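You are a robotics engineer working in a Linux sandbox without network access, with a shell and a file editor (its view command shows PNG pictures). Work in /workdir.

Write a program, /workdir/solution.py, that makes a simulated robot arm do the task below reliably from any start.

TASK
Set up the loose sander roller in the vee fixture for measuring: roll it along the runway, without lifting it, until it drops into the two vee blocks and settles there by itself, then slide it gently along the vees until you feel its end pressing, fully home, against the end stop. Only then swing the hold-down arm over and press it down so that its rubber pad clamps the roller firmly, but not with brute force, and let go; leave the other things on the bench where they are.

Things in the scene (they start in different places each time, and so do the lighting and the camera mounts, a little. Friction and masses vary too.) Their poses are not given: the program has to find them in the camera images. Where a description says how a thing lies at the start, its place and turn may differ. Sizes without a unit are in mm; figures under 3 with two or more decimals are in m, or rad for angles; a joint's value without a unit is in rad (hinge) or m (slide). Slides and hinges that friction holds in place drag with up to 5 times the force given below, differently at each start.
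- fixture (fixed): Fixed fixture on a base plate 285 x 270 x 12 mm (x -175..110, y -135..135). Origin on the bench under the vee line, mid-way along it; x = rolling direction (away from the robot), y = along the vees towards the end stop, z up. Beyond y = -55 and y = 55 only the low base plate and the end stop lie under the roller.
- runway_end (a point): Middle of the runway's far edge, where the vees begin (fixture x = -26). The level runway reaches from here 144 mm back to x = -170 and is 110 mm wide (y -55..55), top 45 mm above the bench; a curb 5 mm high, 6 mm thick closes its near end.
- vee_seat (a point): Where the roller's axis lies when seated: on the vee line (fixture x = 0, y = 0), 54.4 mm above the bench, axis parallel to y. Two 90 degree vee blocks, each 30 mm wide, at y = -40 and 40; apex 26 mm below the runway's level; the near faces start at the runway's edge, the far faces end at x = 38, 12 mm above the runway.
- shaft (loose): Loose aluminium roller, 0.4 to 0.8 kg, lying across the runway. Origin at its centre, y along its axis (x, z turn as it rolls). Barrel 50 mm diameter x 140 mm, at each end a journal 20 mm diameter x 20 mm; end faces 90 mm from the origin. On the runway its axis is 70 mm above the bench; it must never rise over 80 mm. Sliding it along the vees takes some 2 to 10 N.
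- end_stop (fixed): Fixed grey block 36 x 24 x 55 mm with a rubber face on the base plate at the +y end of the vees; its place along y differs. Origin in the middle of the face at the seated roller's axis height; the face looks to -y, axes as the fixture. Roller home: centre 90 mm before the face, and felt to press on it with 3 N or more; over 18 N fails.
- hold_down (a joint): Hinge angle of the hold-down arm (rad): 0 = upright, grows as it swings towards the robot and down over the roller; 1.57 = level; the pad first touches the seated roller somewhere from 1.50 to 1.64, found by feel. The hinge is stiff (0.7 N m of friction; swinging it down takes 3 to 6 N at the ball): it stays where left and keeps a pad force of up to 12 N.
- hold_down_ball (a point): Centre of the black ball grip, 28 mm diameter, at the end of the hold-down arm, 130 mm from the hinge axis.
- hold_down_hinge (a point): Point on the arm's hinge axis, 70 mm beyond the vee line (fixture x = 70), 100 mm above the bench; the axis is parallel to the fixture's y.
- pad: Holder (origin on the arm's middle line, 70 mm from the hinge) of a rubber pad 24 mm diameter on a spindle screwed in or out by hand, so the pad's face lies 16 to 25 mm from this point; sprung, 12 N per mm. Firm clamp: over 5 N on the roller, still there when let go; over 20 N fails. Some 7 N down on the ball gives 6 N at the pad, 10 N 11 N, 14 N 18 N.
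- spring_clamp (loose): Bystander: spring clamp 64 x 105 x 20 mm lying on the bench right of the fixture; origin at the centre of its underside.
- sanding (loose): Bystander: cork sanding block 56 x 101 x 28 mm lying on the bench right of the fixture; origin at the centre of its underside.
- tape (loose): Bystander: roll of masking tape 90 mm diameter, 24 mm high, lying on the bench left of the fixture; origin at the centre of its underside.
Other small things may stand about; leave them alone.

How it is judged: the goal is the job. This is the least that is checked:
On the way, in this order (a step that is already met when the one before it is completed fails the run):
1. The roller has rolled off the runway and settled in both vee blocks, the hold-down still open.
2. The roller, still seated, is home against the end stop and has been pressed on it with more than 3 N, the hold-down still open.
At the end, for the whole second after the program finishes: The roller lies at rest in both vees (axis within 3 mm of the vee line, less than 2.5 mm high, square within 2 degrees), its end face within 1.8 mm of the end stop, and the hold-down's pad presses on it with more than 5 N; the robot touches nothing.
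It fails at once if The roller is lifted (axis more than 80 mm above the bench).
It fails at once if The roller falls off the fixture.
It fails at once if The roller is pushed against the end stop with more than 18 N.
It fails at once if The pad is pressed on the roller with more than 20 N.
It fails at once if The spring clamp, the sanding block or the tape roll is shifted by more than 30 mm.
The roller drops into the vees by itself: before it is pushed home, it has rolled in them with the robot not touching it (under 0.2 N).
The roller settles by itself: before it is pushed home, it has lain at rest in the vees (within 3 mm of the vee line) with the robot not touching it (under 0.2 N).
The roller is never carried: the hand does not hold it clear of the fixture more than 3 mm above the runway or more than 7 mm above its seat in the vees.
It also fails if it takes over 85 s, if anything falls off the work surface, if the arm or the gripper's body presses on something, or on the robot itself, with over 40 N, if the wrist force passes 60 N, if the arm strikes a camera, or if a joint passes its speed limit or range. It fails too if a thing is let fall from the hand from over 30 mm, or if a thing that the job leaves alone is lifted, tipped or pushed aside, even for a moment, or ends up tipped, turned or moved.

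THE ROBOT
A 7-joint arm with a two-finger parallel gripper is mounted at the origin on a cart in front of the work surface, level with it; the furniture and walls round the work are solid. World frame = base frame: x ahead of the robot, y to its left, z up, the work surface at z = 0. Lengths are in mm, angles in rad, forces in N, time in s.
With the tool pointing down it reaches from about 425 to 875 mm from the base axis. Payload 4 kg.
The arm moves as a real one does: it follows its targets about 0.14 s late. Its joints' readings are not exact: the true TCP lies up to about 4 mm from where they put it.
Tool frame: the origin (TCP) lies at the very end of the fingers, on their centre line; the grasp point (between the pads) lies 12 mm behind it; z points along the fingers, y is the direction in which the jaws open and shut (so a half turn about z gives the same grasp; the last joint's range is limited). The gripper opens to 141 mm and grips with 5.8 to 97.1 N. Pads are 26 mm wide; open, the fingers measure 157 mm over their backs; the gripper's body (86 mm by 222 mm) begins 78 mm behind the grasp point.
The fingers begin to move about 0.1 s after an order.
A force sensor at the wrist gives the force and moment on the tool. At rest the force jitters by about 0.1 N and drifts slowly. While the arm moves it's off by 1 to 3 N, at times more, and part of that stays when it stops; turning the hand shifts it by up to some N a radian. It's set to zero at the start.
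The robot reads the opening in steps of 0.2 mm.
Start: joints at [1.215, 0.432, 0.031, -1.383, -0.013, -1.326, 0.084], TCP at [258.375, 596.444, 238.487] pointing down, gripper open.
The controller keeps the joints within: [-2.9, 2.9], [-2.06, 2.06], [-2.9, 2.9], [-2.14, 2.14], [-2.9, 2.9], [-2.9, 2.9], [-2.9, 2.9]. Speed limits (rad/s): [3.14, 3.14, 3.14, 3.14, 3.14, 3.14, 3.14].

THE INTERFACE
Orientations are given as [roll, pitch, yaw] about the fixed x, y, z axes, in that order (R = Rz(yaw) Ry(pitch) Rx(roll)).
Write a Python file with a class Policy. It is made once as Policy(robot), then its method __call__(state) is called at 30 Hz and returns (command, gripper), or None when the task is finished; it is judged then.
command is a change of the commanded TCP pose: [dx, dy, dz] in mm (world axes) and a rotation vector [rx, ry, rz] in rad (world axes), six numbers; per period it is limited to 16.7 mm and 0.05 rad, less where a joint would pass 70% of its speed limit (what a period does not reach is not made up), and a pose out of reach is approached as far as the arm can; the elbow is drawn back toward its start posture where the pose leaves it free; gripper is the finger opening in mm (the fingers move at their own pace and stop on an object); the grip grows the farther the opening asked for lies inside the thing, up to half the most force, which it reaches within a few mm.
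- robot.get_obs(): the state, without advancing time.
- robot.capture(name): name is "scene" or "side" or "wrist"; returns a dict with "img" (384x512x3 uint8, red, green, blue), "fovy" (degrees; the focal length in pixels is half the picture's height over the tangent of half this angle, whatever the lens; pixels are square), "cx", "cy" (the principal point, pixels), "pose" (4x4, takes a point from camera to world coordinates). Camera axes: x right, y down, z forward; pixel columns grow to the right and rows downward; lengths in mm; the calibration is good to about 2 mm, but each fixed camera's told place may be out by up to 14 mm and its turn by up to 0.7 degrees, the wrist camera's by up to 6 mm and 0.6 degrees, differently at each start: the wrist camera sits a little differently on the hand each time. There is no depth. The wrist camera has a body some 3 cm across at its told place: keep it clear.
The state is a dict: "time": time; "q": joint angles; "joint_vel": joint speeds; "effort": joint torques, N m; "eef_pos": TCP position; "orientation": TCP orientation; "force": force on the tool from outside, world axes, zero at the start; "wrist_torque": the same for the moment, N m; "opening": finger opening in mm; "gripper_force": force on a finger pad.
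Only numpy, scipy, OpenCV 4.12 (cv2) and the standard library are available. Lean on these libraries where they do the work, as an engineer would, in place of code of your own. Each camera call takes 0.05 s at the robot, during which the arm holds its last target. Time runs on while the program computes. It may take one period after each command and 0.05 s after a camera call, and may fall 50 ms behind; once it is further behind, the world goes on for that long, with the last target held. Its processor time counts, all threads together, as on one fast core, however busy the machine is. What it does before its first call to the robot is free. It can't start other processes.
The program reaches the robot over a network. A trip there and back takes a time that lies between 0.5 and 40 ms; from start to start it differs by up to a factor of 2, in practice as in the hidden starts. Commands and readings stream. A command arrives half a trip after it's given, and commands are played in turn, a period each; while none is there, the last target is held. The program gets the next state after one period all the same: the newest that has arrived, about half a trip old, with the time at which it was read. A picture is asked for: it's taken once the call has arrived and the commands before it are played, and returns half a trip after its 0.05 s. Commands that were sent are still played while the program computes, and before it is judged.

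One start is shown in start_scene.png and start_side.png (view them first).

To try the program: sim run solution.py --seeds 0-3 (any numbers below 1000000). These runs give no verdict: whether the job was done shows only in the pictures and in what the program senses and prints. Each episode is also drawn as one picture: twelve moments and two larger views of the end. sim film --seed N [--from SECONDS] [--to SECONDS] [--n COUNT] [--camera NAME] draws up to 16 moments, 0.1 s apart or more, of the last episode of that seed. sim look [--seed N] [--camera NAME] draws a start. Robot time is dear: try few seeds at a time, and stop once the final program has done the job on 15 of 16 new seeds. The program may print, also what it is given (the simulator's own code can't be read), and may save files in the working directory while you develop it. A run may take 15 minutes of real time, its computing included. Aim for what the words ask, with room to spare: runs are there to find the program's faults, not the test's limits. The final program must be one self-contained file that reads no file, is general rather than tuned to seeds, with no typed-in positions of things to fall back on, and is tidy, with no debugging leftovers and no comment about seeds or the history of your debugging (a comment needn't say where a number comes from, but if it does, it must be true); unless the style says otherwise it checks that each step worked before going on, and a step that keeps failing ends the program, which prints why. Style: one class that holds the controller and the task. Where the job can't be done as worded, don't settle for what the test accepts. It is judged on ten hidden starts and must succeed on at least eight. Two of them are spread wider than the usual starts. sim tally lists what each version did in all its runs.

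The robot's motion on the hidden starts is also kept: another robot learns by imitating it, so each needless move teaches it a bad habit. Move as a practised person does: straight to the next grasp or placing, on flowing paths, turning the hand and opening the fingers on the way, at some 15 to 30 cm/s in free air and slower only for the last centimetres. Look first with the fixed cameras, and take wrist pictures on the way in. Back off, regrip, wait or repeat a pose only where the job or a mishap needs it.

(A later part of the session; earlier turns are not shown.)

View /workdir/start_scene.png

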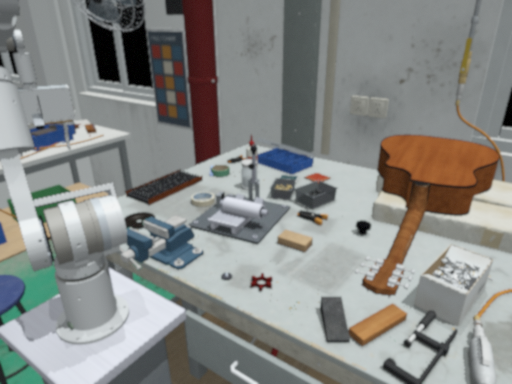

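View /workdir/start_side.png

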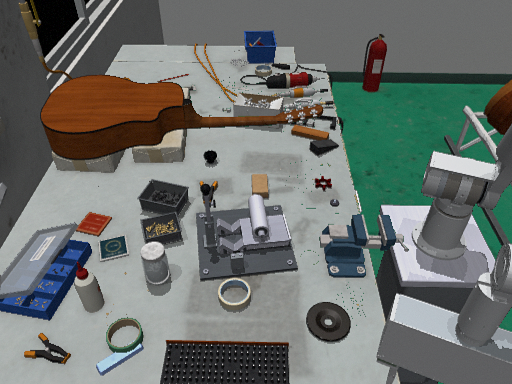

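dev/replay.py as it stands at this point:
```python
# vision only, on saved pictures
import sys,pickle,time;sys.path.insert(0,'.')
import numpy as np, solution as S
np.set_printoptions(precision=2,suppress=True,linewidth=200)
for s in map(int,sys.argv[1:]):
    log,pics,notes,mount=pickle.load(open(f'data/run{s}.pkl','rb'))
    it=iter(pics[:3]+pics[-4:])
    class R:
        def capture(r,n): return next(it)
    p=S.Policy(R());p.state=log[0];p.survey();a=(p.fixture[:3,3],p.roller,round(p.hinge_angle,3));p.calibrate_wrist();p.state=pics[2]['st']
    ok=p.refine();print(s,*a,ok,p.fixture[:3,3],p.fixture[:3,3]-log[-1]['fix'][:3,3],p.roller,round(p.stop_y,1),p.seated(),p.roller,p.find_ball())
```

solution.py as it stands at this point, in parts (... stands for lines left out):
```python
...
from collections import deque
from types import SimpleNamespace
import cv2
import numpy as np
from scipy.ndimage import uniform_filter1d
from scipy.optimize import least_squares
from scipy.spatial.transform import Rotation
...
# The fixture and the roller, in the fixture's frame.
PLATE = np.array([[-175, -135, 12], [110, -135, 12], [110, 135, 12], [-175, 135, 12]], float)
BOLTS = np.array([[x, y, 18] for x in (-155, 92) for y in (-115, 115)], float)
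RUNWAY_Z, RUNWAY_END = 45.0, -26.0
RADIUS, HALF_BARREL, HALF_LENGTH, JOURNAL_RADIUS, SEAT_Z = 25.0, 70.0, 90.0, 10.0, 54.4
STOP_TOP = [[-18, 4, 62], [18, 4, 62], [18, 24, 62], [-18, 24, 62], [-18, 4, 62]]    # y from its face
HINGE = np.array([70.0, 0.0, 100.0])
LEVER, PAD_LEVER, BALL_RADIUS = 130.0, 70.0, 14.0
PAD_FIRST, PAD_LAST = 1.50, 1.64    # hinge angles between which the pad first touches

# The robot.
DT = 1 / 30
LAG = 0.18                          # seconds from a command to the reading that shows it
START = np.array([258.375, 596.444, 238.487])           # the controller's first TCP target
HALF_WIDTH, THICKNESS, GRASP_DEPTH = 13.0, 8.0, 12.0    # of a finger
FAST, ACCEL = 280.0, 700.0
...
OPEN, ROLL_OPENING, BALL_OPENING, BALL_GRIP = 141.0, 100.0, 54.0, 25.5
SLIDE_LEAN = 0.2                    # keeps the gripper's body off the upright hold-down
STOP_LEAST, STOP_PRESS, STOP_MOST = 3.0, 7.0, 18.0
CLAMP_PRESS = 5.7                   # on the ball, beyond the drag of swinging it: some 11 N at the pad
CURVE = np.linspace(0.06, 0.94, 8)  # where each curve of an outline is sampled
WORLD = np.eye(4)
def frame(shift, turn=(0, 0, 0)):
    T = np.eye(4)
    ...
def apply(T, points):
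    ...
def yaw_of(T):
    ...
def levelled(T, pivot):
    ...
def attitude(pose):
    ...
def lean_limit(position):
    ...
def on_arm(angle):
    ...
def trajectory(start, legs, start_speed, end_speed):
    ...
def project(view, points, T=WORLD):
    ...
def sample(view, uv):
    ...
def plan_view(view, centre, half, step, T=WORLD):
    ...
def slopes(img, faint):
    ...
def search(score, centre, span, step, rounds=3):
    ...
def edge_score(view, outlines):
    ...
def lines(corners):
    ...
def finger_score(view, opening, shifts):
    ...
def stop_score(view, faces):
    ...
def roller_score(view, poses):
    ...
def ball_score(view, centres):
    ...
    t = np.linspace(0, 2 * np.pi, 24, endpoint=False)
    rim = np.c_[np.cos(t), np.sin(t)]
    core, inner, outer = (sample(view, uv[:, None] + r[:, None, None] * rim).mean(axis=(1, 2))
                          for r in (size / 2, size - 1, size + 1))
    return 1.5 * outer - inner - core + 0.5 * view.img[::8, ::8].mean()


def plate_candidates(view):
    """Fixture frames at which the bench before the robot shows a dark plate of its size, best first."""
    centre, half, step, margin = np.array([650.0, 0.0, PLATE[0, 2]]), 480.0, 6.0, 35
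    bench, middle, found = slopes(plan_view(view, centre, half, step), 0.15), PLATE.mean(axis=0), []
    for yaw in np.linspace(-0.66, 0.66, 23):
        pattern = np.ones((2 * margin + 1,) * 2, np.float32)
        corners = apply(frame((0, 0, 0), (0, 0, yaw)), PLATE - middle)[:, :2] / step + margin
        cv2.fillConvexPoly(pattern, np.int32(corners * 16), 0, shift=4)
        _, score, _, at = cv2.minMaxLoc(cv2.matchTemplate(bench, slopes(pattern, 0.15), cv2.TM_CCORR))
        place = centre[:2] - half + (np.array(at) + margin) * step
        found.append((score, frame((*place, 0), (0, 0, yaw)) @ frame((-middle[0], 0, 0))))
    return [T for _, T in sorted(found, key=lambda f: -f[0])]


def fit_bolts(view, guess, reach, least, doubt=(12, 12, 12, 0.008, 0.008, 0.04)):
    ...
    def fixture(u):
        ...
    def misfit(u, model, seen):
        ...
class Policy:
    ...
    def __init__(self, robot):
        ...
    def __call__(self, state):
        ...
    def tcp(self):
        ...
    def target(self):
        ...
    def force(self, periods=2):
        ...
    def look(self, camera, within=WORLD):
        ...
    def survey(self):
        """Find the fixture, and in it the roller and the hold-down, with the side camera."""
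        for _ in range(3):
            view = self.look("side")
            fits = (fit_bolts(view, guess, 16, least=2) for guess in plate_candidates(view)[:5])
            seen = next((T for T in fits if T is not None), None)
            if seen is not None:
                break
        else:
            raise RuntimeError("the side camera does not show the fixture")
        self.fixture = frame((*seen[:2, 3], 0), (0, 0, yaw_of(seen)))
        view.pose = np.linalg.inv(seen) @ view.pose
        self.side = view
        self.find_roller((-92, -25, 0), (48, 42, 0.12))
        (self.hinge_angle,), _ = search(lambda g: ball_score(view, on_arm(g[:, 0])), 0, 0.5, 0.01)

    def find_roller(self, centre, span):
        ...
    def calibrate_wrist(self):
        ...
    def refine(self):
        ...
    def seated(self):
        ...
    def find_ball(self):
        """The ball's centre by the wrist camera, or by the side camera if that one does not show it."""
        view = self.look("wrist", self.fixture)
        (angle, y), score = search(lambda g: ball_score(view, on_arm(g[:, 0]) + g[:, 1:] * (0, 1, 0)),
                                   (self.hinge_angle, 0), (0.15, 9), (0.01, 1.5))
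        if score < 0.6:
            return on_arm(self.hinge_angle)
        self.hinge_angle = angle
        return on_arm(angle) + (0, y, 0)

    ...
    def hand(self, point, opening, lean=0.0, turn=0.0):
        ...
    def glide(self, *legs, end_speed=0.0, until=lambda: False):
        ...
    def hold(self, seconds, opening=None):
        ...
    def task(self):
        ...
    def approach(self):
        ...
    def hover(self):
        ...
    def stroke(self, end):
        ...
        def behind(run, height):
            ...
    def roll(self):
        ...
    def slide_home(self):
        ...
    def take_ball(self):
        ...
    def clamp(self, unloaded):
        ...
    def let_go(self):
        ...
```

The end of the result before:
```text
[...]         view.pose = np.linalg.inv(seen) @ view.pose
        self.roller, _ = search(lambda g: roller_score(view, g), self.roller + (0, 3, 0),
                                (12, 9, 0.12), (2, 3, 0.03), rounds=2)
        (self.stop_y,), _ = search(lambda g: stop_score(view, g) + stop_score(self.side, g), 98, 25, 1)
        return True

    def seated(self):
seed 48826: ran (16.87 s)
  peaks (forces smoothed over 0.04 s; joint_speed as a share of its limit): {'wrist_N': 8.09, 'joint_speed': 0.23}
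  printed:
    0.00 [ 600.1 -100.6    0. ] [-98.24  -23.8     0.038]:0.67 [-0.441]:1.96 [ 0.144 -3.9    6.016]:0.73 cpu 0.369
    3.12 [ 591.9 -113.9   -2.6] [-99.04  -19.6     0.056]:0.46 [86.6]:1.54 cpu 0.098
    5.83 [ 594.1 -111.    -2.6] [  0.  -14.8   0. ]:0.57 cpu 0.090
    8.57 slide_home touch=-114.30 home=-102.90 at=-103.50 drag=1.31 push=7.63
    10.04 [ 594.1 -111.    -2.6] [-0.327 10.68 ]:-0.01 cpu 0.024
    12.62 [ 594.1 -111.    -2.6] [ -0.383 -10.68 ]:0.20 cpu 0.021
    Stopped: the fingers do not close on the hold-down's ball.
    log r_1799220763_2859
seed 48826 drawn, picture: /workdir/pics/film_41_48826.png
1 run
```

```bash
cd /workdir && cat > dev/arm.py <<'E'
import sys,pickle;sys.path.insert(0,'.')
import numpy as np, cv2, solution as S
np.set_printoptions(precision=2,suppress=True,linewidth=200)
rows=[]
for s in map(int,sys.argv[1:]):
    log,pics,notes,mount=pickle.load(open(f'data/run{s}.pkl','rb'))
    it=iter(pics)
    class R:
        def capture(r,n): return next(it)
    p=S.Policy(R());p.state=log[0];p.survey();p.calibrate_wrist();p.state=pics[2]['st'];p.refine()
    it=iter([pics[2]]);w=p.look('wrist',p.fixture)
    ib=[i for i,c in enumerate(pics) if c['name']=='wrist'][3]
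    p.fixture=log[-1]['fix'];it=iter([pics[ib]]);b=p.look('wrist',p.fixture)
    row=[]
    for v,c,h in ((p.side,pics[0],50),(w,pics[2],130),(b,pics[ib],190)):
        uv=S.project(v,S.on_arm(np.linspace(-.5,.5,11)));m=S.project(v,np.array([[70,0,170.]]))[0]
        k=240/h
        M=np.array([[k,0,240-k*m[0]],[0,k,240-k*m[1]]])
        im=cv2.warpAffine(c['img'][...,::-1],M,(480,480),flags=cv2.INTER_CUBIC)
        for q in np.r_[uv,S.project(v,S.HINGE[None])]:
            if np.abs(q).max()<1e4: cv2.circle(im,tuple(int(t) for t in (M@np.r_[q,1])),2,(0,0,255),-1)
        row.append(im)
    rows.append(np.hstack(row))
cv2.imwrite('pics/c.png',np.vstack(rows))
E
python3 dev/arm.py 48826 100 201
```

View /workdir/pics/c.png

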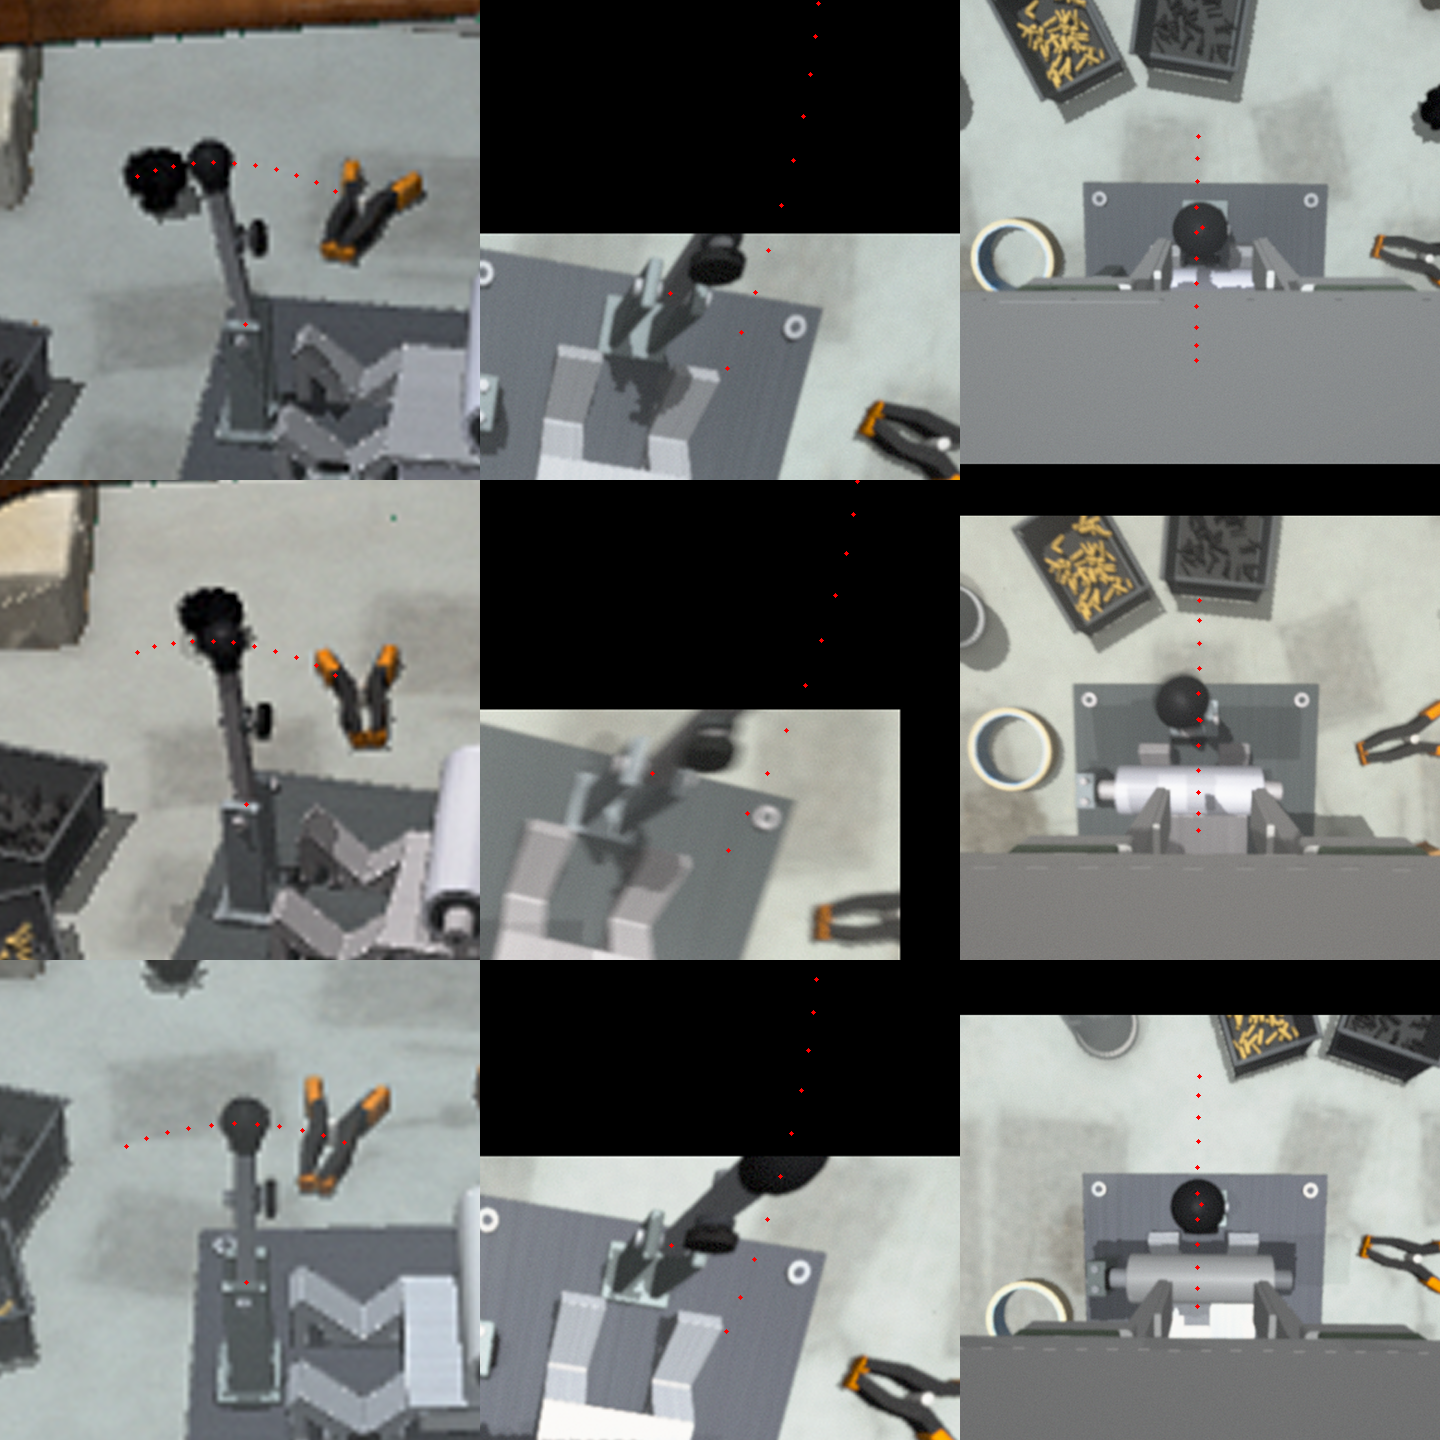

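```bash
cd /workdir && cat > dev/arm2.py <<'E'
import sys,pickle,glob;sys.path.insert(0,'.')
import numpy as np, cv2, solution as S
np.set_printoptions(precision=2,suppress=True,linewidth=200)
def bar(view,a,w):
    out=np.stack([-np.sin(a),0*a,np.cos(a)],-1);acr=np.stack([np.cos(a),0*a,np.sin(a)],-1)
    L=np.r_[S.lines([[w,0,20],[w,0,65],[w,0,110]]),S.lines([[-w,0,20],[-w,0,65],[-w,0,110]])]
    return S.edge_score(view,S.HINGE+L[None,...,:1]*acr[:,None,None]+L[None,...,2:]*out[:,None,None])
a=np.arange(-.5,.501,.01)
W,H=400,200;tiles=[]
for s in [0,1,2,3,4,5,100,101,102,103,104,105,200,201,202,203,48826]:
    log,pics,notes,mount=pickle.load(open(f'data/run{s}.pkl','rb'))
    it=iter(pics)
    class R:
        def capture(r,n): return next(it)
    p=S.Policy(R());p.state=log[0];p.survey()
    b=S.ball_score(p.side,S.on_arm(a))
    e={w:bar(p.side,a,w) for w in (5,6,7,8)}
    print(s,'ball %.2f %.2f'%(a[b.argmax()],b.max()),*['| w%d %.2f %.2f far %.2f'%(w,a[v.argmax()],v.max(),v[abs(a-a[v.argmax()])>.12].max()) for w,v in e.items()])
    t=np.full((H,W,3),255,np.uint8)
    for v,c in ((b/2,(0,0,255)),(e[6],(255,0,0))):
        cv2.polylines(t,[np.int32(np.c_[(a+.5)*W,H*.75-v*H*.6])],False,c,1)
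    cv2.putText(t,str(s),(3,15),0,.5,(0,0,0));cv2.rectangle(t,(0,0),(W-1,H-1),(0,0,0));tiles.append(t)
tiles+= [np.zeros_like(t)]*(-len(tiles)%3)
cv2.imwrite('pics/c.png',np.vstack([np.hstack(tiles[i:i+3]) for i in range(0,len(tiles),3)]))
E
python3 dev/arm2.py; python3 dev/replay.py 100 101 102 103 104 105 200 201 203
```

View /workdir/pics/c.png

```text
0 ball -0.16 2.14 | w5 0.13 0.63 far 0.57 | w6 -0.15 0.67 far 0.61 | w7 -0.15 0.74 far 0.61 | w8 -0.15 0.76 far 0.58
1 ball 0.04 1.65 | w5 0.03 0.62 far 0.55 | w6 0.03 0.64 far 0.51 | w7 0.04 0.63 far 0.52 | w8 0.03 0.58 far 0.55
2 ball -0.09 2.17 | w5 0.14 0.68 far 0.59 | w6 0.13 0.61 far 0.58 | w7 0.11 0.61 far 0.51 | w8 0.10 0.60 far 0.51
3 ball 0.04 2.03 | w5 0.02 0.79 far 0.75 | w6 0.03 0.85 far 0.74 | w7 0.05 0.83 far 0.75 | w8 0.05 0.83 far 0.81
4 ball 0.02 1.45 | w5 0.01 0.61 far 0.57 | w6 0.01 0.67 far 0.55 | w7 0.02 0.75 far 0.52 | w8 0.01 0.76 far 0.57
5 ball -0.07 2.16 | w5 -0.06 0.82 far 0.75 | w6 -0.07 0.92 far 0.75 | w7 -0.07 0.98 far 0.74 | w8 -0.07 0.97 far 0.81
100 ball -0.05 1.27 | w5 -0.05 0.77 far 0.67 | w6 -0.05 0.86 far 0.70 | w7 -0.05 0.92 far 0.67 | w8 -0.05 0.93 far 0.60
101 ball 0.09 2.31 | w5 0.09 0.87 far 0.70 | w6 0.10 0.89 far 0.70 | w7 0.09 0.88 far 0.68 | w8 0.09 0.81 far 0.66
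102 ball -0.03 1.22 | w5 -0.03 0.56 far 0.55 | w6 0.00 0.58 far 0.55 | w7 -0.01 0.60 far 0.54 | w8 -0.02 0.62 far 0.52
103 ball 0.11 2.24 | w5 -0.33 0.80 far 0.76 | w6 -0.33 0.81 far 0.80 | w7 0.10 0.80 far 0.78 | w8 0.08 0.78 far 0.74
104 ball 0.03 2.20 | w5 0.31 0.70 far 0.68 | w6 0.02 0.74 far 0.67 | w7 0.04 0.78 far 0.62 | w8 0.04 0.78 far 0.66
105 ball 0.11 2.13 | w5 0.10 0.82 far 0.56 | w6 0.11 0.83 far 0.54 | w7 0.11 0.82 far 0.60 | w8 0.11 0.74 far 0.63
200 ball -0.05 1.97 | w5 0.28 0.73 far 0.70 | w6 -0.05 0.79 far 0.73 | w7 -0.05 0.84 far 0.72 | w8 -0.05 0.85 far 0.69
201 ball 0.04 1.15 | w5 0.04 0.60 far 0.47 | w6 0.04 0.61 far 0.49 | w7 0.05 0.64 far 0.52 | w8 0.04 0.57 far 0.53
202 ball 0.12 1.96 | w5 0.38 0.80 far 0.67 | w6 0.38 0.81 far 0.70 | w7 0.37 0.78 far 0.68 | w8 0.38 0.71 far 0.68
203 ball -0.10 2.14 | w5 0.17 0.75 far 0.64 | w6 0.16 0.73 far 0.65 | w7 0.16 0.67 far 0.67 | w8 -0.10 0.66 far 0.61
48826 ball -0.44 1.95 | w5 -0.11 0.69 far 0.65 | w6 -0.11 0.75 far 0.68 | w7 -0.10 0.81 far 0.66 | w8 -0.11 0.83 far 0.62
100 [633.55 -68.16   0.  ] [-68.64 -25.96   0.12] -0.046 True [623.3  -71.2   -3.88] [0. 0. 0.] [-73.44 -24.16   0.12] 93.6 True [  0.   -18.16   0.01] [ 76.29   1.26 229.85]
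101 [619.35 -65.58   0.  ] [-96.64 -21.4    0.03] 0.088 True [610.23 -55.28  -3.73] [0. 0. 0.] [-92.64 -16.6    0.06] 98.8 True [  0.8 -10.6   0. ] [ 59.82  -0.9  229.6 ]
102 [582.41 -11.55   0.  ] [-86.24 -20.44  -0.08] -0.034 True [576.89   5.11  -2.66] [0. 0. 0.] [-84.24 -16.24  -0.08] 91.4 True [  0.   -11.04   0.  ] [ 74.94  -0.24 229.91]
103 [ 522.5  -168.24    0.  ] [-88.   -26.44  -0.08] 0.106 True [ 522.91 -183.96   -3.96] [0. 0. 0.] [-80.4  -22.24   0.  ] 85.6 True [  0.8  -17.04   0.  ] [ 55.47  -1.26 229.19]
104 [572.4  -21.47   0.  ] [-94.4  -24.04  -0.07] 0.03 True [583.61 -26.77  -2.47] [0. 0. 0.] [-91.2  -22.84  -0.08] 96.2 True [  0.   -18.04   0.  ] [ 65.79  -0.24 229.93]
105 [635.44  52.1    0.  ] [-85.76 -25.96   0.01] 0.109 True [636.62  60.97  -2.95] [0. 0. 0.] [-86.56 -24.76   0.01] 87.2 True [  0.   -19.56   0.  ] [ 57.64  -0.9  229.41]
200 [599.31 -64.38   0.  ] [-92.96 -35.56  -0.02] -0.05 True [599.88 -83.57  -3.46] [-0.86 -3.7  -0.01] [-91.76 -32.56  -0.02] 92.8 True [  0.   -29.36   0.  ] [ 80.18  -0.84 229.6 ]
201 [600.02  55.79   0.  ] [-88.96 -19.    -0.04] 0.042 True [587.9   41.39  -3.51] [-3.13 -3.2   0.69] [-85.76 -17.8   -0.  ] 92.2 True [  0.8 -13.8   0. ] [ 63.4    0.   229.83]
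203 [602.5    8.55   0.  ] [-91.68 -25.48  -0.07] -0.102 True [609.48   7.46  -3.08] [-1.05 -3.05 -0.01] [-90.88 -22.48  -0.05] 97.6 True [  0.8  -17.28   0.  ] [ 84.48  -0.36 229.19]
```

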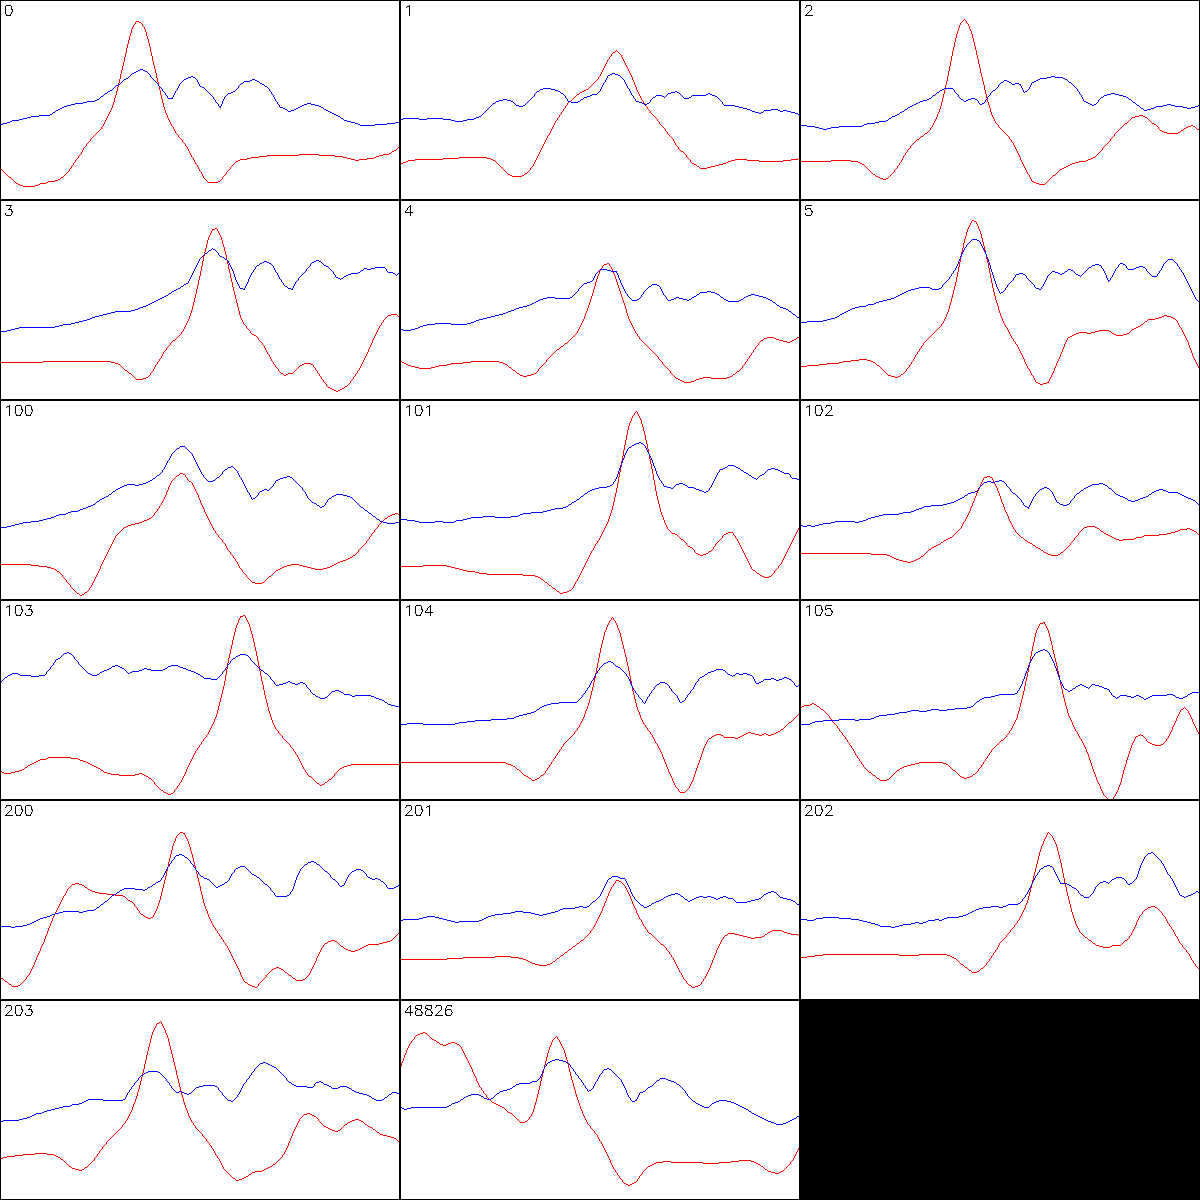

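```bash
cd /workdir && cp solution.py dev/v9.py && python3 - <<'E'
s=open('solution.py').read()
s=s.replace('''LEVER, PAD_LEVER, BALL_RADIUS = 130.0, 70.0, 14.0
''','''LEVER, PAD_LEVER, BALL_RADIUS, HALF_BAR = 130.0, 70.0, 14.0, 7.5
UPRIGHT = 0.36                      # the open hold-down is sought within this angle of upright
''')
s=s.replace('''def plate_candidates(view):''','''def hold_down_score(view, angles):
    """Score of the ball and of the bar under it, which tells it from dark things on the bench."""
    bar = np.vstack([lines([[x, 0, z] for z in (20, 65, 110)]) for x in (-HALF_BAR, HALF_BAR)])
    turns = Rotation.from_rotvec(angles * (0, -1, 0)).as_matrix()
    outlines = HINGE + np.einsum("nij,cpj->ncpi", turns, bar)
    return ball_score(view, on_arm(angles[:, 0])) + 3 * edge_score(view, outlines)


def plate_candidates(view):''')
s=s.replace('''search(lambda g: ball_score(view, on_arm(g[:, 0])), 0, 0.5, 0.01)''','''search(lambda g: hold_down_score(view, g), 0, UPRIGHT, 0.01)''')
s=s.replace('''(self.hinge_angle, 0), (0.15, 9), (0.01, 1.5))''','''(0, 0), (UPRIGHT, 9), (0.01, 1.5))''')
open('solution.py','w').write(s)
E
cat > dev/arm3.py <<'E'
import sys,pickle,time;sys.path.insert(0,'.')
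import numpy as np, cv2, solution as S
np.set_printoptions(precision=2,suppress=True,linewidth=200)
a=np.arange(-.5,.501,.01)
for s in [0,1,2,3,4,5,100,101,102,103,104,105,200,201,202,203,48826]:
    log,pics,notes,mount=pickle.load(open(f'data/run{s}.pkl','rb'))
    it=iter(pics)
    class R:
        def capture(r,n): return next(it)
    p=S.Policy(R());p.state=log[0];p.survey()
    v=S.hold_down_score(p.side,a[:,None])
    print(s,'side %.3f %.2f rival %.2f'%(p.hinge_angle,v.max(),v[abs(a-p.hinge_angle)>.12].max()),end=' ')
    if s<100: print();continue
    p.calibrate_wrist();p.state=pics[2]['st'];p.refine()
    k=[i for i,c in enumerate(pics) if c['name']=='wrist'][2:4] if s!=202 else [-4,-3]
    if s==202: p.fixture=log[-1]['fix']
    it=iter([pics[k[0]],pics[k[1]],pics[k[1]]]);p.seated()
    w=p.look('wrist',p.fixture);t=time.process_time();b=p.find_ball();t=time.process_time()-t
    v=np.max([S.ball_score(w,S.on_arm(a)+(0,y,0)) for y in np.arange(-9,9.1,1.5)],0)
    print('wrist %.3f'%p.hinge_angle,b,'%.2f rival %.2f cpu %.3f'%(v.max(),v[abs(a-p.hinge_angle)>.12].max(),t))
E
python3 dev/arm3.py
```

```text
0 side -0.156 4.39 rival 1.79 
1 side 0.038 3.49 rival 2.11 
2 side -0.088 3.55 rival 1.98 
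3 side 0.042 4.50 rival 2.95 
4 side 0.018 3.74 rival 1.56 
5 side -0.068 5.11 rival 2.88 
100 side -0.048 4.06 rival 1.79 wrist -0.048 [ 76.29   1.26 229.85] 0.96 rival 0.44 cpu 0.009
101 side 0.090 4.86 rival 2.30 wrist 0.078 [ 59.92  -0.9  229.61] 1.16 rival 0.49 cpu 0.011
102 side -0.022 3.03 rival 2.00 wrist -0.038 [ 74.89  -0.24 229.91] 1.63 rival 0.57 cpu 0.010
103 side 0.104 4.60 rival 2.18 wrist 0.112 [ 55.52  -1.26 229.19] 0.94 rival 0.36 cpu 0.013
104 side 0.036 4.51 rival 2.55 wrist 0.032 [ 65.79  -0.24 229.93] 0.96 rival 0.52 cpu 0.011
105 side 0.104 4.48 rival 1.99 wrist 0.094 [ 57.8   -0.9  229.43] 1.30 rival 0.50 cpu 0.011
200 side -0.050 4.53 rival 2.20 wrist -0.078 [ 80.18  -0.84 229.6 ] 1.46 rival 0.40 cpu 0.012
201 side 0.042 2.98 rival 1.74 wrist 0.052 [ 63.29   0.   229.83] 1.51 rival 0.64 cpu 0.011
202 side 0.120 3.94 rival 2.98 wrist 0.118 [ 54.64  -0.6  229.09] 1.51 rival 0.35 cpu 0.011
203 side -0.102 4.12 rival 2.21 wrist -0.112 [ 84.48  -0.36 229.19] 1.28 rival 0.64 cpu 0.011
48826 side -0.108 4.36 rival 3.08 wrist -0.112 [ 84.48  -1.74 229.19] 0.92 rival 0.45 cpu 0.010
```

```bash
cd /workdir && awk 'length>112' solution.py; python3 -m pyflakes solution.py 2>/dev/null; sim run solution.py --seeds 48826 && sim run solution.py --seeds 260410-260414 | tee data/final3.txt; cat dev/ends.py
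```

```text
seed 48826: ran (17.48 s)
  peaks (forces smoothed over 0.04 s; joint_speed as a share of its limit): {'wrist_N': 14.5, 'joint_speed': 0.19}
  printed:
    Done: pressed home with about 7 N, clamped with about 12 N.
seed 48826 drawn, picture: /workdir/pics/film_42_48826.png
1 run
seed 260410: ran (18.62 s)
  peaks (forces smoothed over 0.04 s; joint_speed as a share of its limit): {'wrist_N': 14.82, 'joint_speed': 0.21}
  printed:
    Done: pressed home with about 8 N, clamped with about 12 N.
seed 260411: ran (17.62 s, 0.07 s of it while the program computed)
  peaks (forces smoothed over 0.04 s; joint_speed as a share of its limit): {'wrist_N': 14.88, 'joint_speed': 0.2}
  printed:
    Done: pressed home with about 8 N, clamped with about 12 N.
seed 260412: ran (17.92 s)
  peaks (forces smoothed over 0.04 s; joint_speed as a share of its limit): {'wrist_N': 14.83, 'joint_speed': 0.17}
  printed:
    Done: pressed home with about 6 N, clamped with about 12 N.
seed 260413: ran (18.5 s)
  peaks (forces smoothed over 0.04 s; joint_speed as a share of its limit): {'wrist_N': 14.76, 'joint_speed': 0.22}
  printed:
    Done: pressed home with about 8 N, clamped with about 12 N.
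seed 260414: ran (17.67 s, 0.05 s of it while the program computed)
  peaks (forces smoothed over 0.04 s; joint_speed as a share of its limit): {'wrist_N': 14.12, 'joint_speed': 0.17}
  printed:
    Done: pressed home with about 8 N, clamped with about 12 N.
seed 260410 drawn, picture: /workdir/pics/film_47_260410.png
seed 260411 drawn, picture: /workdir/pics/film_47_260411.png
seed 260412 drawn, picture: /workdir/pics/film_47_260412.png
seed 260413 drawn, picture: /workdir/pics/film_47_260413.png
seed 260414 drawn, picture: /workdir/pics/film_47_260414.png
5 run
import sys,cv2,numpy as np
t=[]
for f in sys.argv[1:]:
    im=cv2.imread(f);w=im[675:1000,:600];s=cv2.resize(im[800:1060,780:1080],(375,325),interpolation=cv2.INTER_CUBIC);t.append(np.hstack([w,s]))
cv2.imwrite('pics/c.png',np.vstack([np.hstack(t[i:i+2]) for i in range(0,len(t),2)]))
```

```bash
cd /workdir && python3 dev/ends.py pics/film_42_48826.png pics/film_47_*.png
```

View /workdir/pics/c.png

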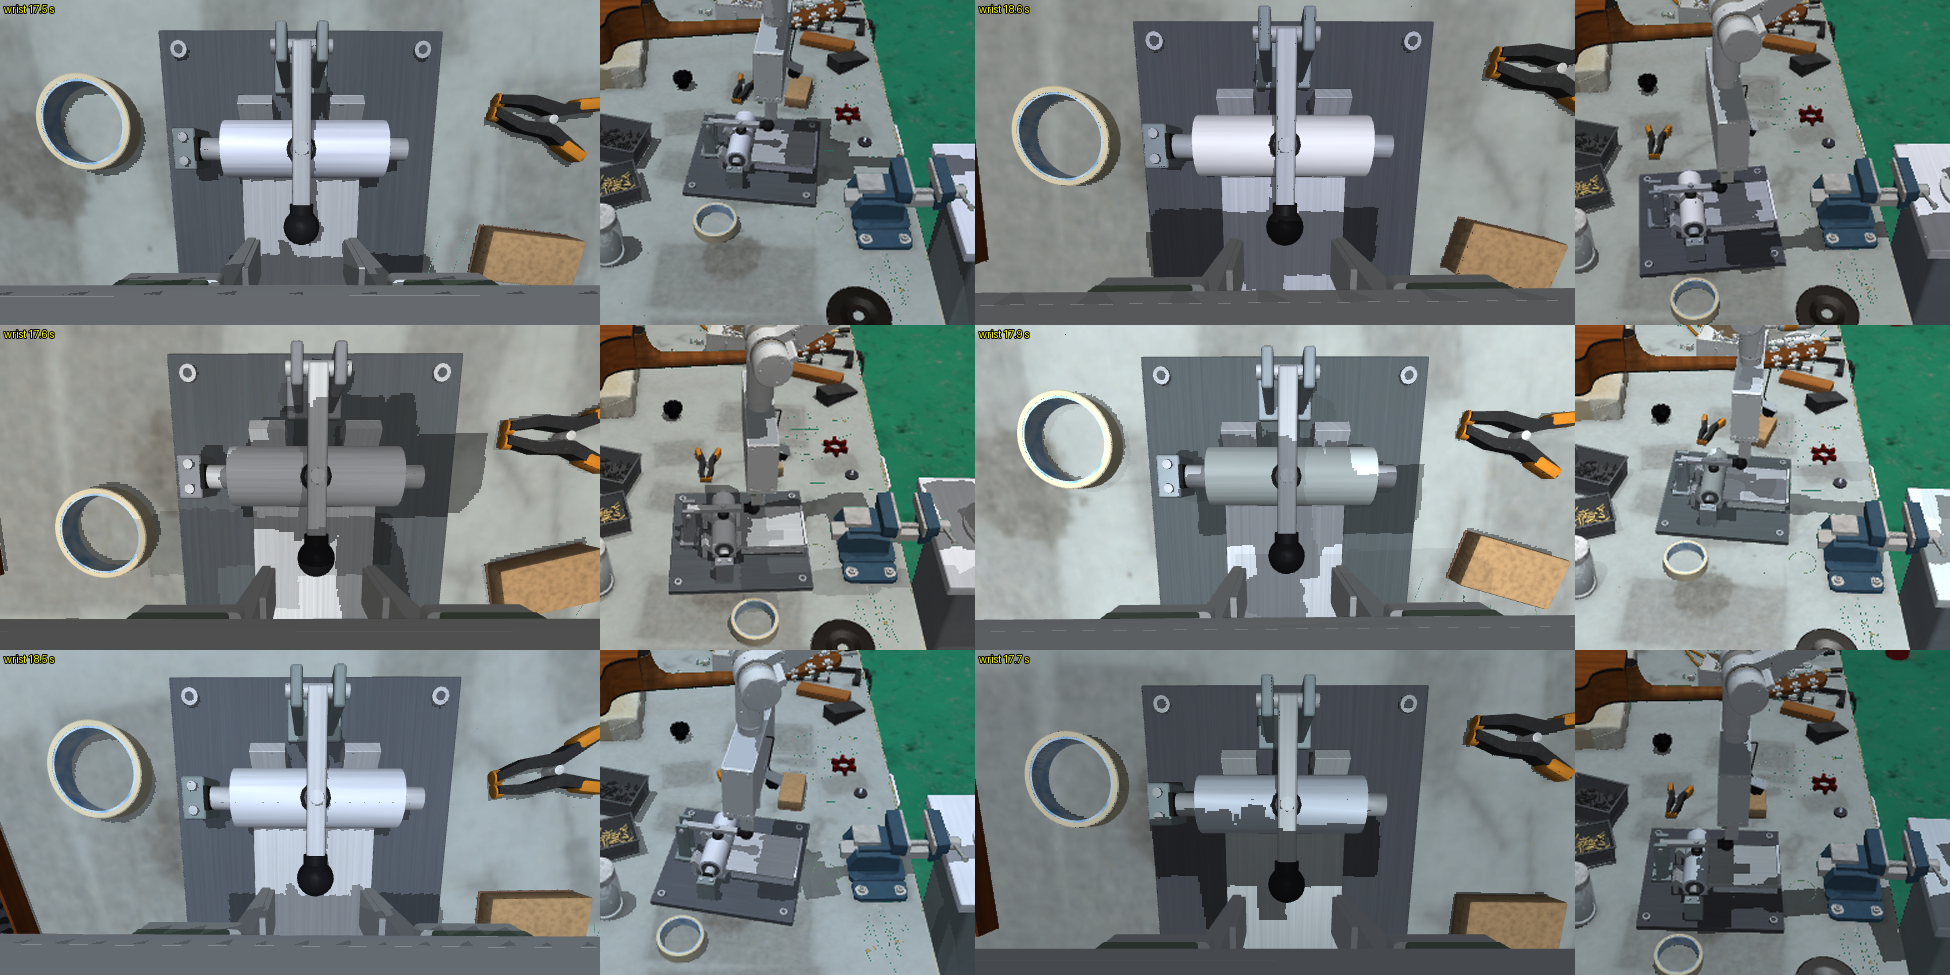

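```bash
cd /workdir && sim run solution.py --seeds 260415-260420 | tee data/final4.txt && python3 dev/ends.py $(grep -o '/workdir/pics/film[^ ]*' data/final4.txt)
```

View /workdir/pics/c.png

```text
seed 260415: ran (18.1 s)
  peaks (forces smoothed over 0.04 s; joint_speed as a share of its limit): {'wrist_N': 15.55, 'joint_speed': 0.19}
  printed:
    Done: pressed home with about 8 N, clamped with about 13 N.
seed 260416: ran (18.22 s)
  peaks (forces smoothed over 0.04 s; joint_speed as a share of its limit): {'wrist_N': 12.98, 'joint_speed': 0.19}
  printed:
    Done: pressed home with about 8 N, clamped with about 12 N.
seed 260417: ran (18.62 s)
  peaks (forces smoothed over 0.04 s; joint_speed as a share of its limit): {'wrist_N': 14.66, 'joint_speed': 0.19}
  printed:
    Done: pressed home with about 7 N, clamped with about 12 N.
seed 260418: ran (17.72 s)
  peaks (forces smoothed over 0.04 s; joint_speed as a share of its limit): {'wrist_N': 14.92, 'joint_speed': 0.18}
  printed:
    Done: pressed home with about 7 N, clamped with about 12 N.
seed 260419: ran (18.86 s)
  peaks (forces smoothed over 0.04 s; joint_speed as a share of its limit): {'wrist_N': 14.54, 'joint_speed': 0.18}
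  printed:
    Done: pressed home with about 7 N, clamped with about 12 N.
seed 260420: ran (19.45 s)
  peaks (forces smoothed over 0.04 s; joint_speed as a share of its limit): {'wrist_N': 14.89, 'joint_speed': 0.2}
  printed:
    Done: pressed home with about 7 N, clamped with about 12 N.
seed 260415 drawn, picture: /workdir/pics/film_53_260415.png
seed 260416 drawn, picture: /workdir/pics/film_53_260416.png
seed 260417 drawn, picture: /workdir/pics/film_53_260417.png
seed 260418 drawn, picture: /workdir/pics/film_53_260418.png
seed 260419 drawn, picture: /workdir/pics/film_53_260419.png
seed 260420 drawn, picture: /workdir/pics/film_53_260420.png
6 run
```

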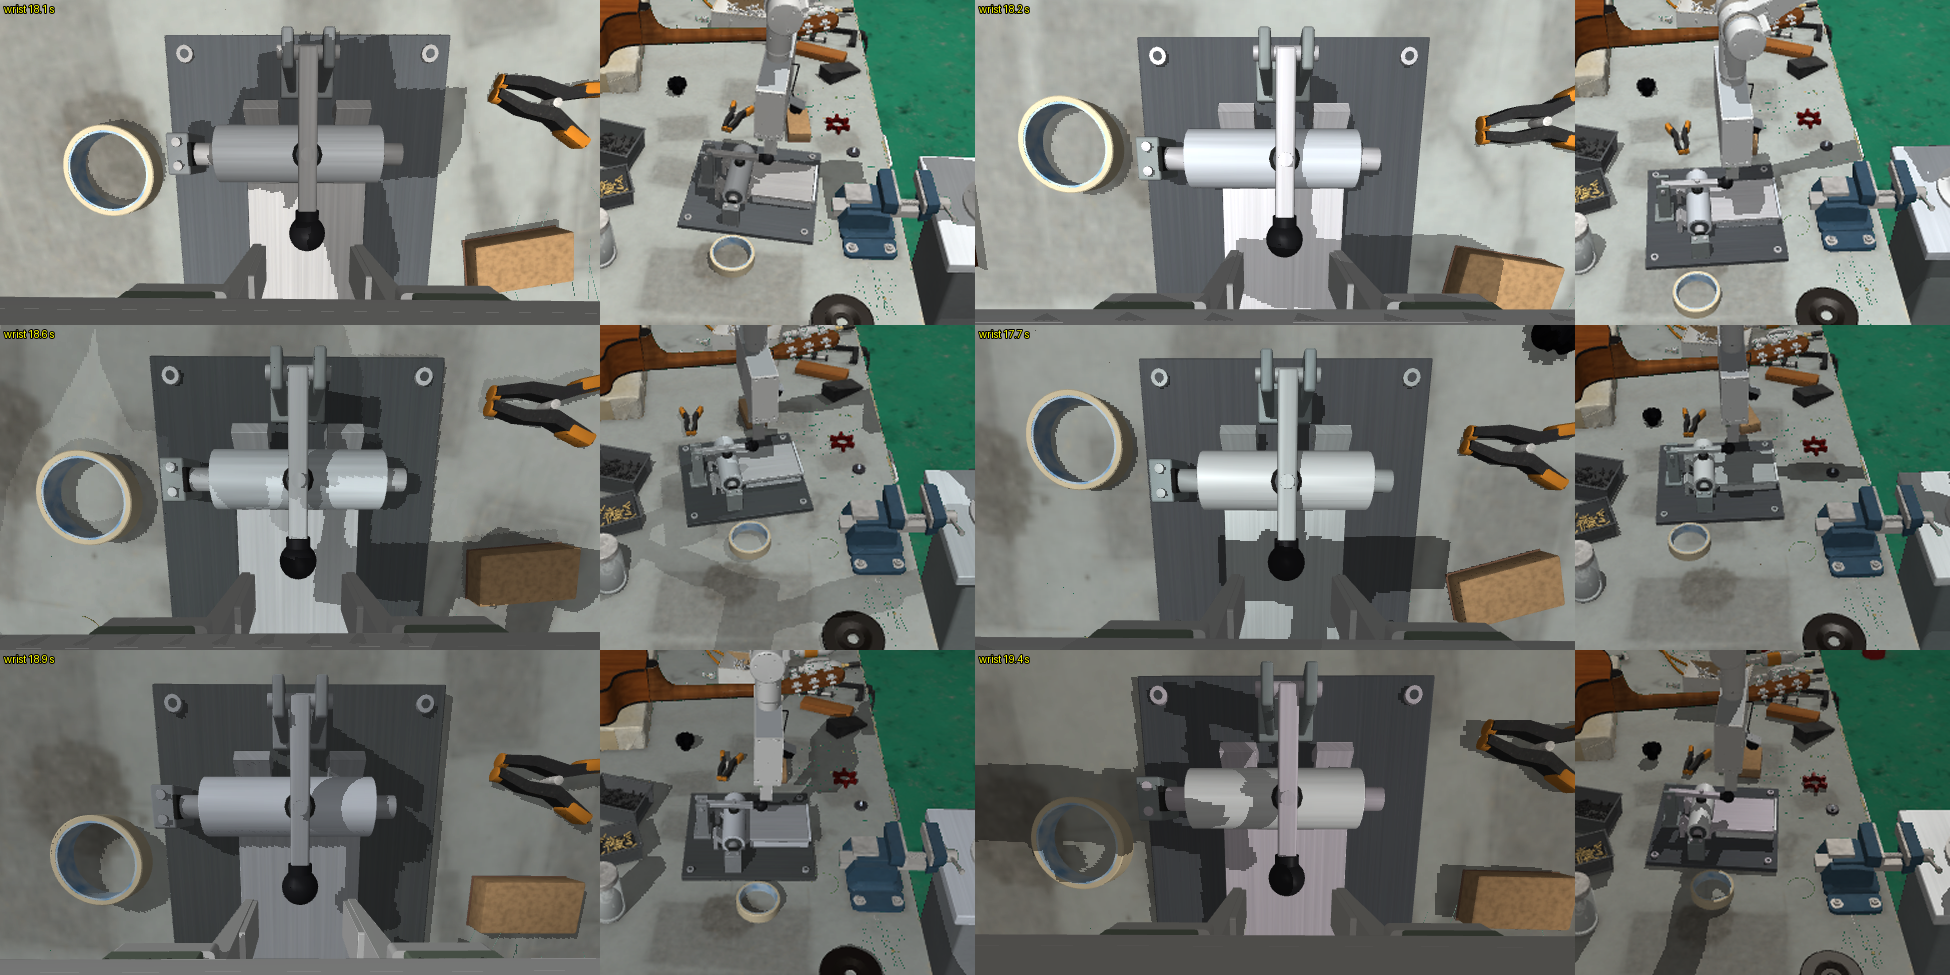

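```bash
cd /workdir && sim run solution.py --seeds 260421-260425 | tee data/final5.txt && python3 dev/ends.py $(grep -o '/workdir/pics/film[^ ]*' data/final5.txt) pics/film_42_48826.png; sim tally | tail -2
```

View /workdir/pics/c.png

```text
seed 260421: ran (17.8 s)
  peaks (forces smoothed over 0.04 s; joint_speed as a share of its limit): {'wrist_N': 14.93, 'joint_speed': 0.19}
  printed:
    Done: pressed home with about 8 N, clamped with about 12 N.
seed 260422: ran (17.86 s)
  peaks (forces smoothed over 0.04 s; joint_speed as a share of its limit): {'wrist_N': 14.02, 'joint_speed': 0.2}
  printed:
    Done: pressed home with about 8 N, clamped with about 11 N.
seed 260423: ran (17.32 s)
  peaks (forces smoothed over 0.04 s; joint_speed as a share of its limit): {'wrist_N': 14.54, 'joint_speed': 0.19}
  printed:
    Done: pressed home with about 7 N, clamped with about 12 N.
seed 260424: ran (18.34 s)
  peaks (forces smoothed over 0.04 s; joint_speed as a share of its limit): {'wrist_N': 12.97, 'joint_speed': 0.19}
  printed:
    Done: pressed home with about 8 N, clamped with about 12 N.
seed 260425: ran (17.66 s)
  peaks (forces smoothed over 0.04 s; joint_speed as a share of its limit): {'wrist_N': 14.92, 'joint_speed': 0.19}
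  printed:
    Done: pressed home with about 7 N, clamped with about 12 N.
seed 260421 drawn, picture: /workdir/pics/film_58_260421.png
seed 260422 drawn, picture: /workdir/pics/film_58_260422.png
seed 260423 drawn, picture: /workdir/pics/film_58_260423.png
seed 260424 drawn, picture: /workdir/pics/film_58_260424.png
seed 260425 drawn, picture: /workdir/pics/film_58_260425.png
5 run
version 10, dev/logged.py: 1 runs, on seeds 48826; peak wrist force 8 N, highest fall 3 mm, largest shift of a thing to be left alone 0 mm
version 11, solution.py as it stands: 17 runs, on seeds 48826,260410-260425; peak wrist force 16 N, highest fall 4 mm, largest shift of a thing to be left alone 0 mm
```

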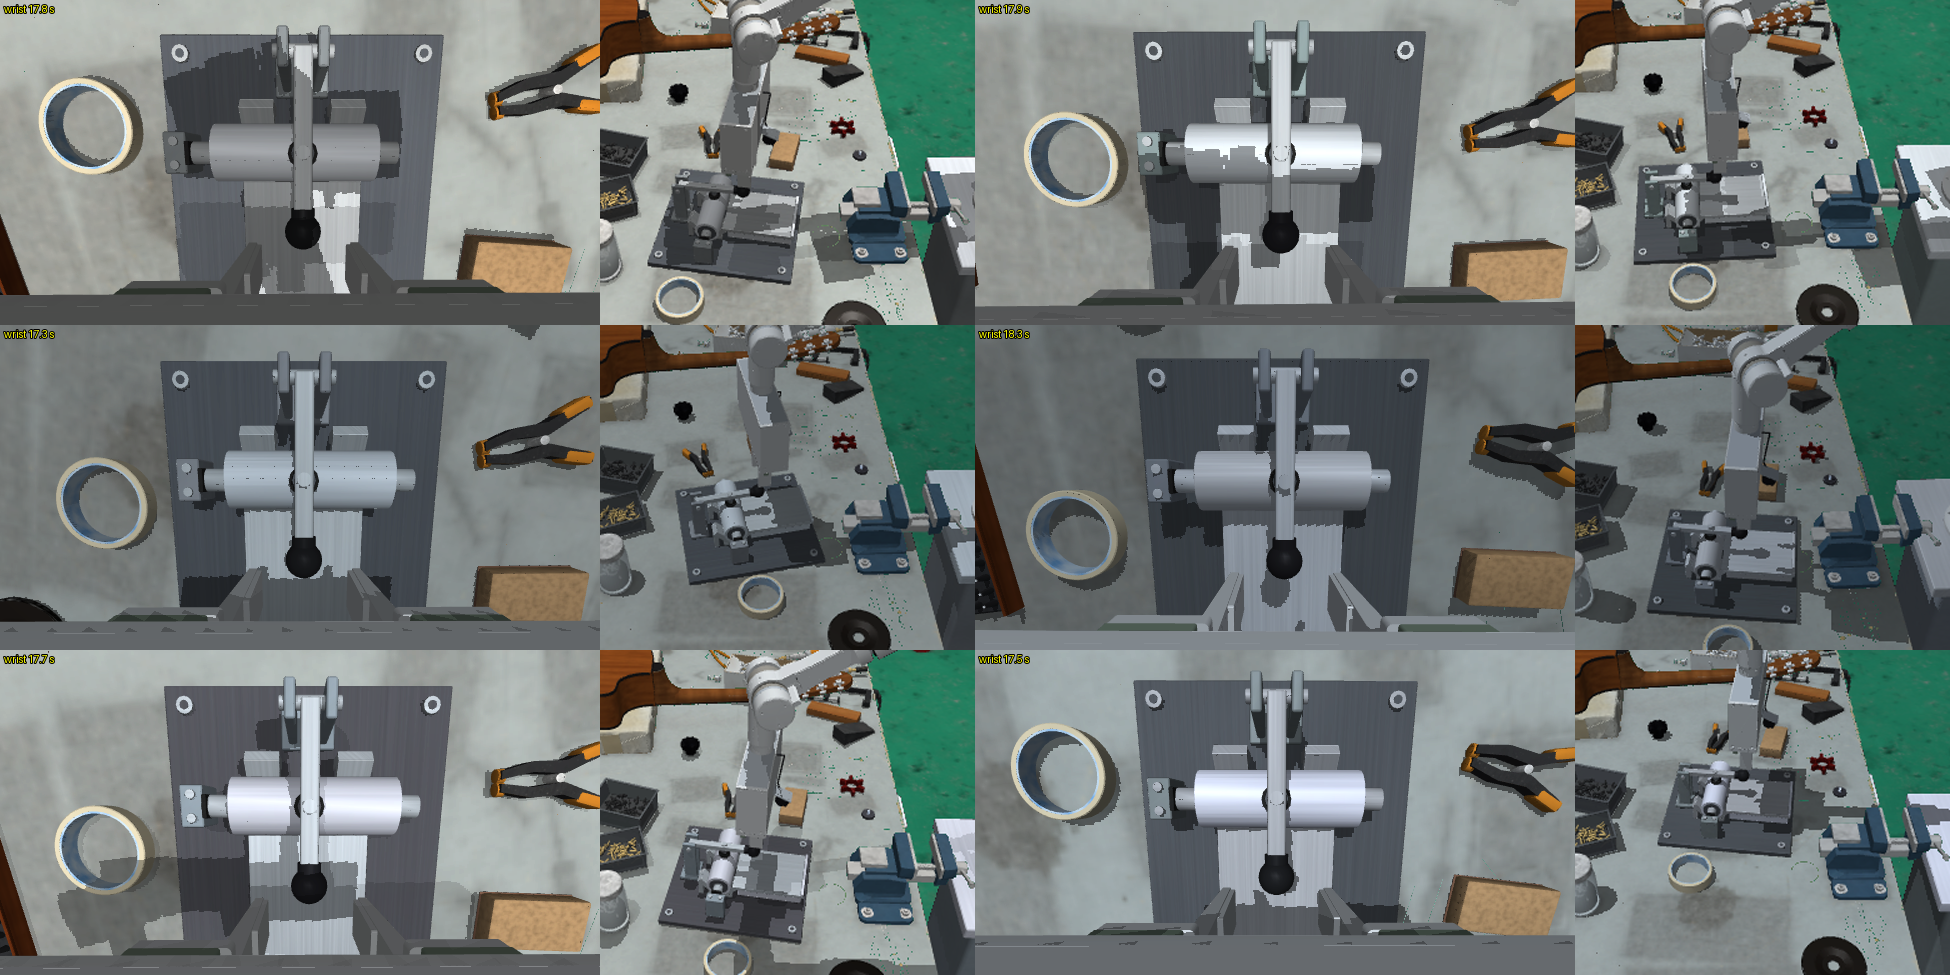

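```bash
cd /workdir && grep -nE 'seed|open\(|pickle|print|import ' solution.py; diff dev/v9.py solution.py; wc -l solution.py
```

```text
6:from collections import deque
7:from types import SimpleNamespace
9:import cv2
10:import numpy as np
11:from scipy.ndimage import uniform_filter1d
12:from scipy.optimize import least_squares
13:from scipy.spatial.transform import Rotation
288:            print(f"Stopped: {reason}.")
422:        print(f"Done: pressed home with about {on_stop:.0f} N, clamped with about {on_pad:.0f} N.")
24c24,25
< LEVER, PAD_LEVER, BALL_RADIUS = 130.0, 70.0, 14.0
---
> LEVER, PAD_LEVER, BALL_RADIUS, HALF_BAR = 130.0, 70.0, 14.0, 7.5
> UPRIGHT = 0.36                      # the open hold-down is sought within this angle of upright
207a209,216
> def hold_down_score(view, angles):
>     """Score of the ball and of the bar under it, which tells it from dark things on the bench."""
>     bar = np.vstack([lines([[x, 0, z] for z in (20, 65, 110)]) for x in (-HALF_BAR, HALF_BAR)])
>     turns = Rotation.from_rotvec(angles * (0, -1, 0)).as_matrix()
>     outlines = HINGE + np.einsum("nij,cpj->ncpi", turns, bar)
>     return ball_score(view, on_arm(angles[:, 0])) + 3 * edge_score(view, outlines)
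> 
> 
326c335
<         (self.hinge_angle,), _ = search(lambda g: ball_score(view, on_arm(g[:, 0])), 0, 0.5, 0.01)
---
>         (self.hinge_angle,), _ = search(lambda g: hold_down_score(view, g), 0, UPRIGHT, 0.01)
374c383
<                                    (self.hinge_angle, 0), (0.15, 9), (0.01, 1.5))
---
>                                    (0, 0), (UPRIGHT, 9), (0.01, 1.5))
589 solution.py
```

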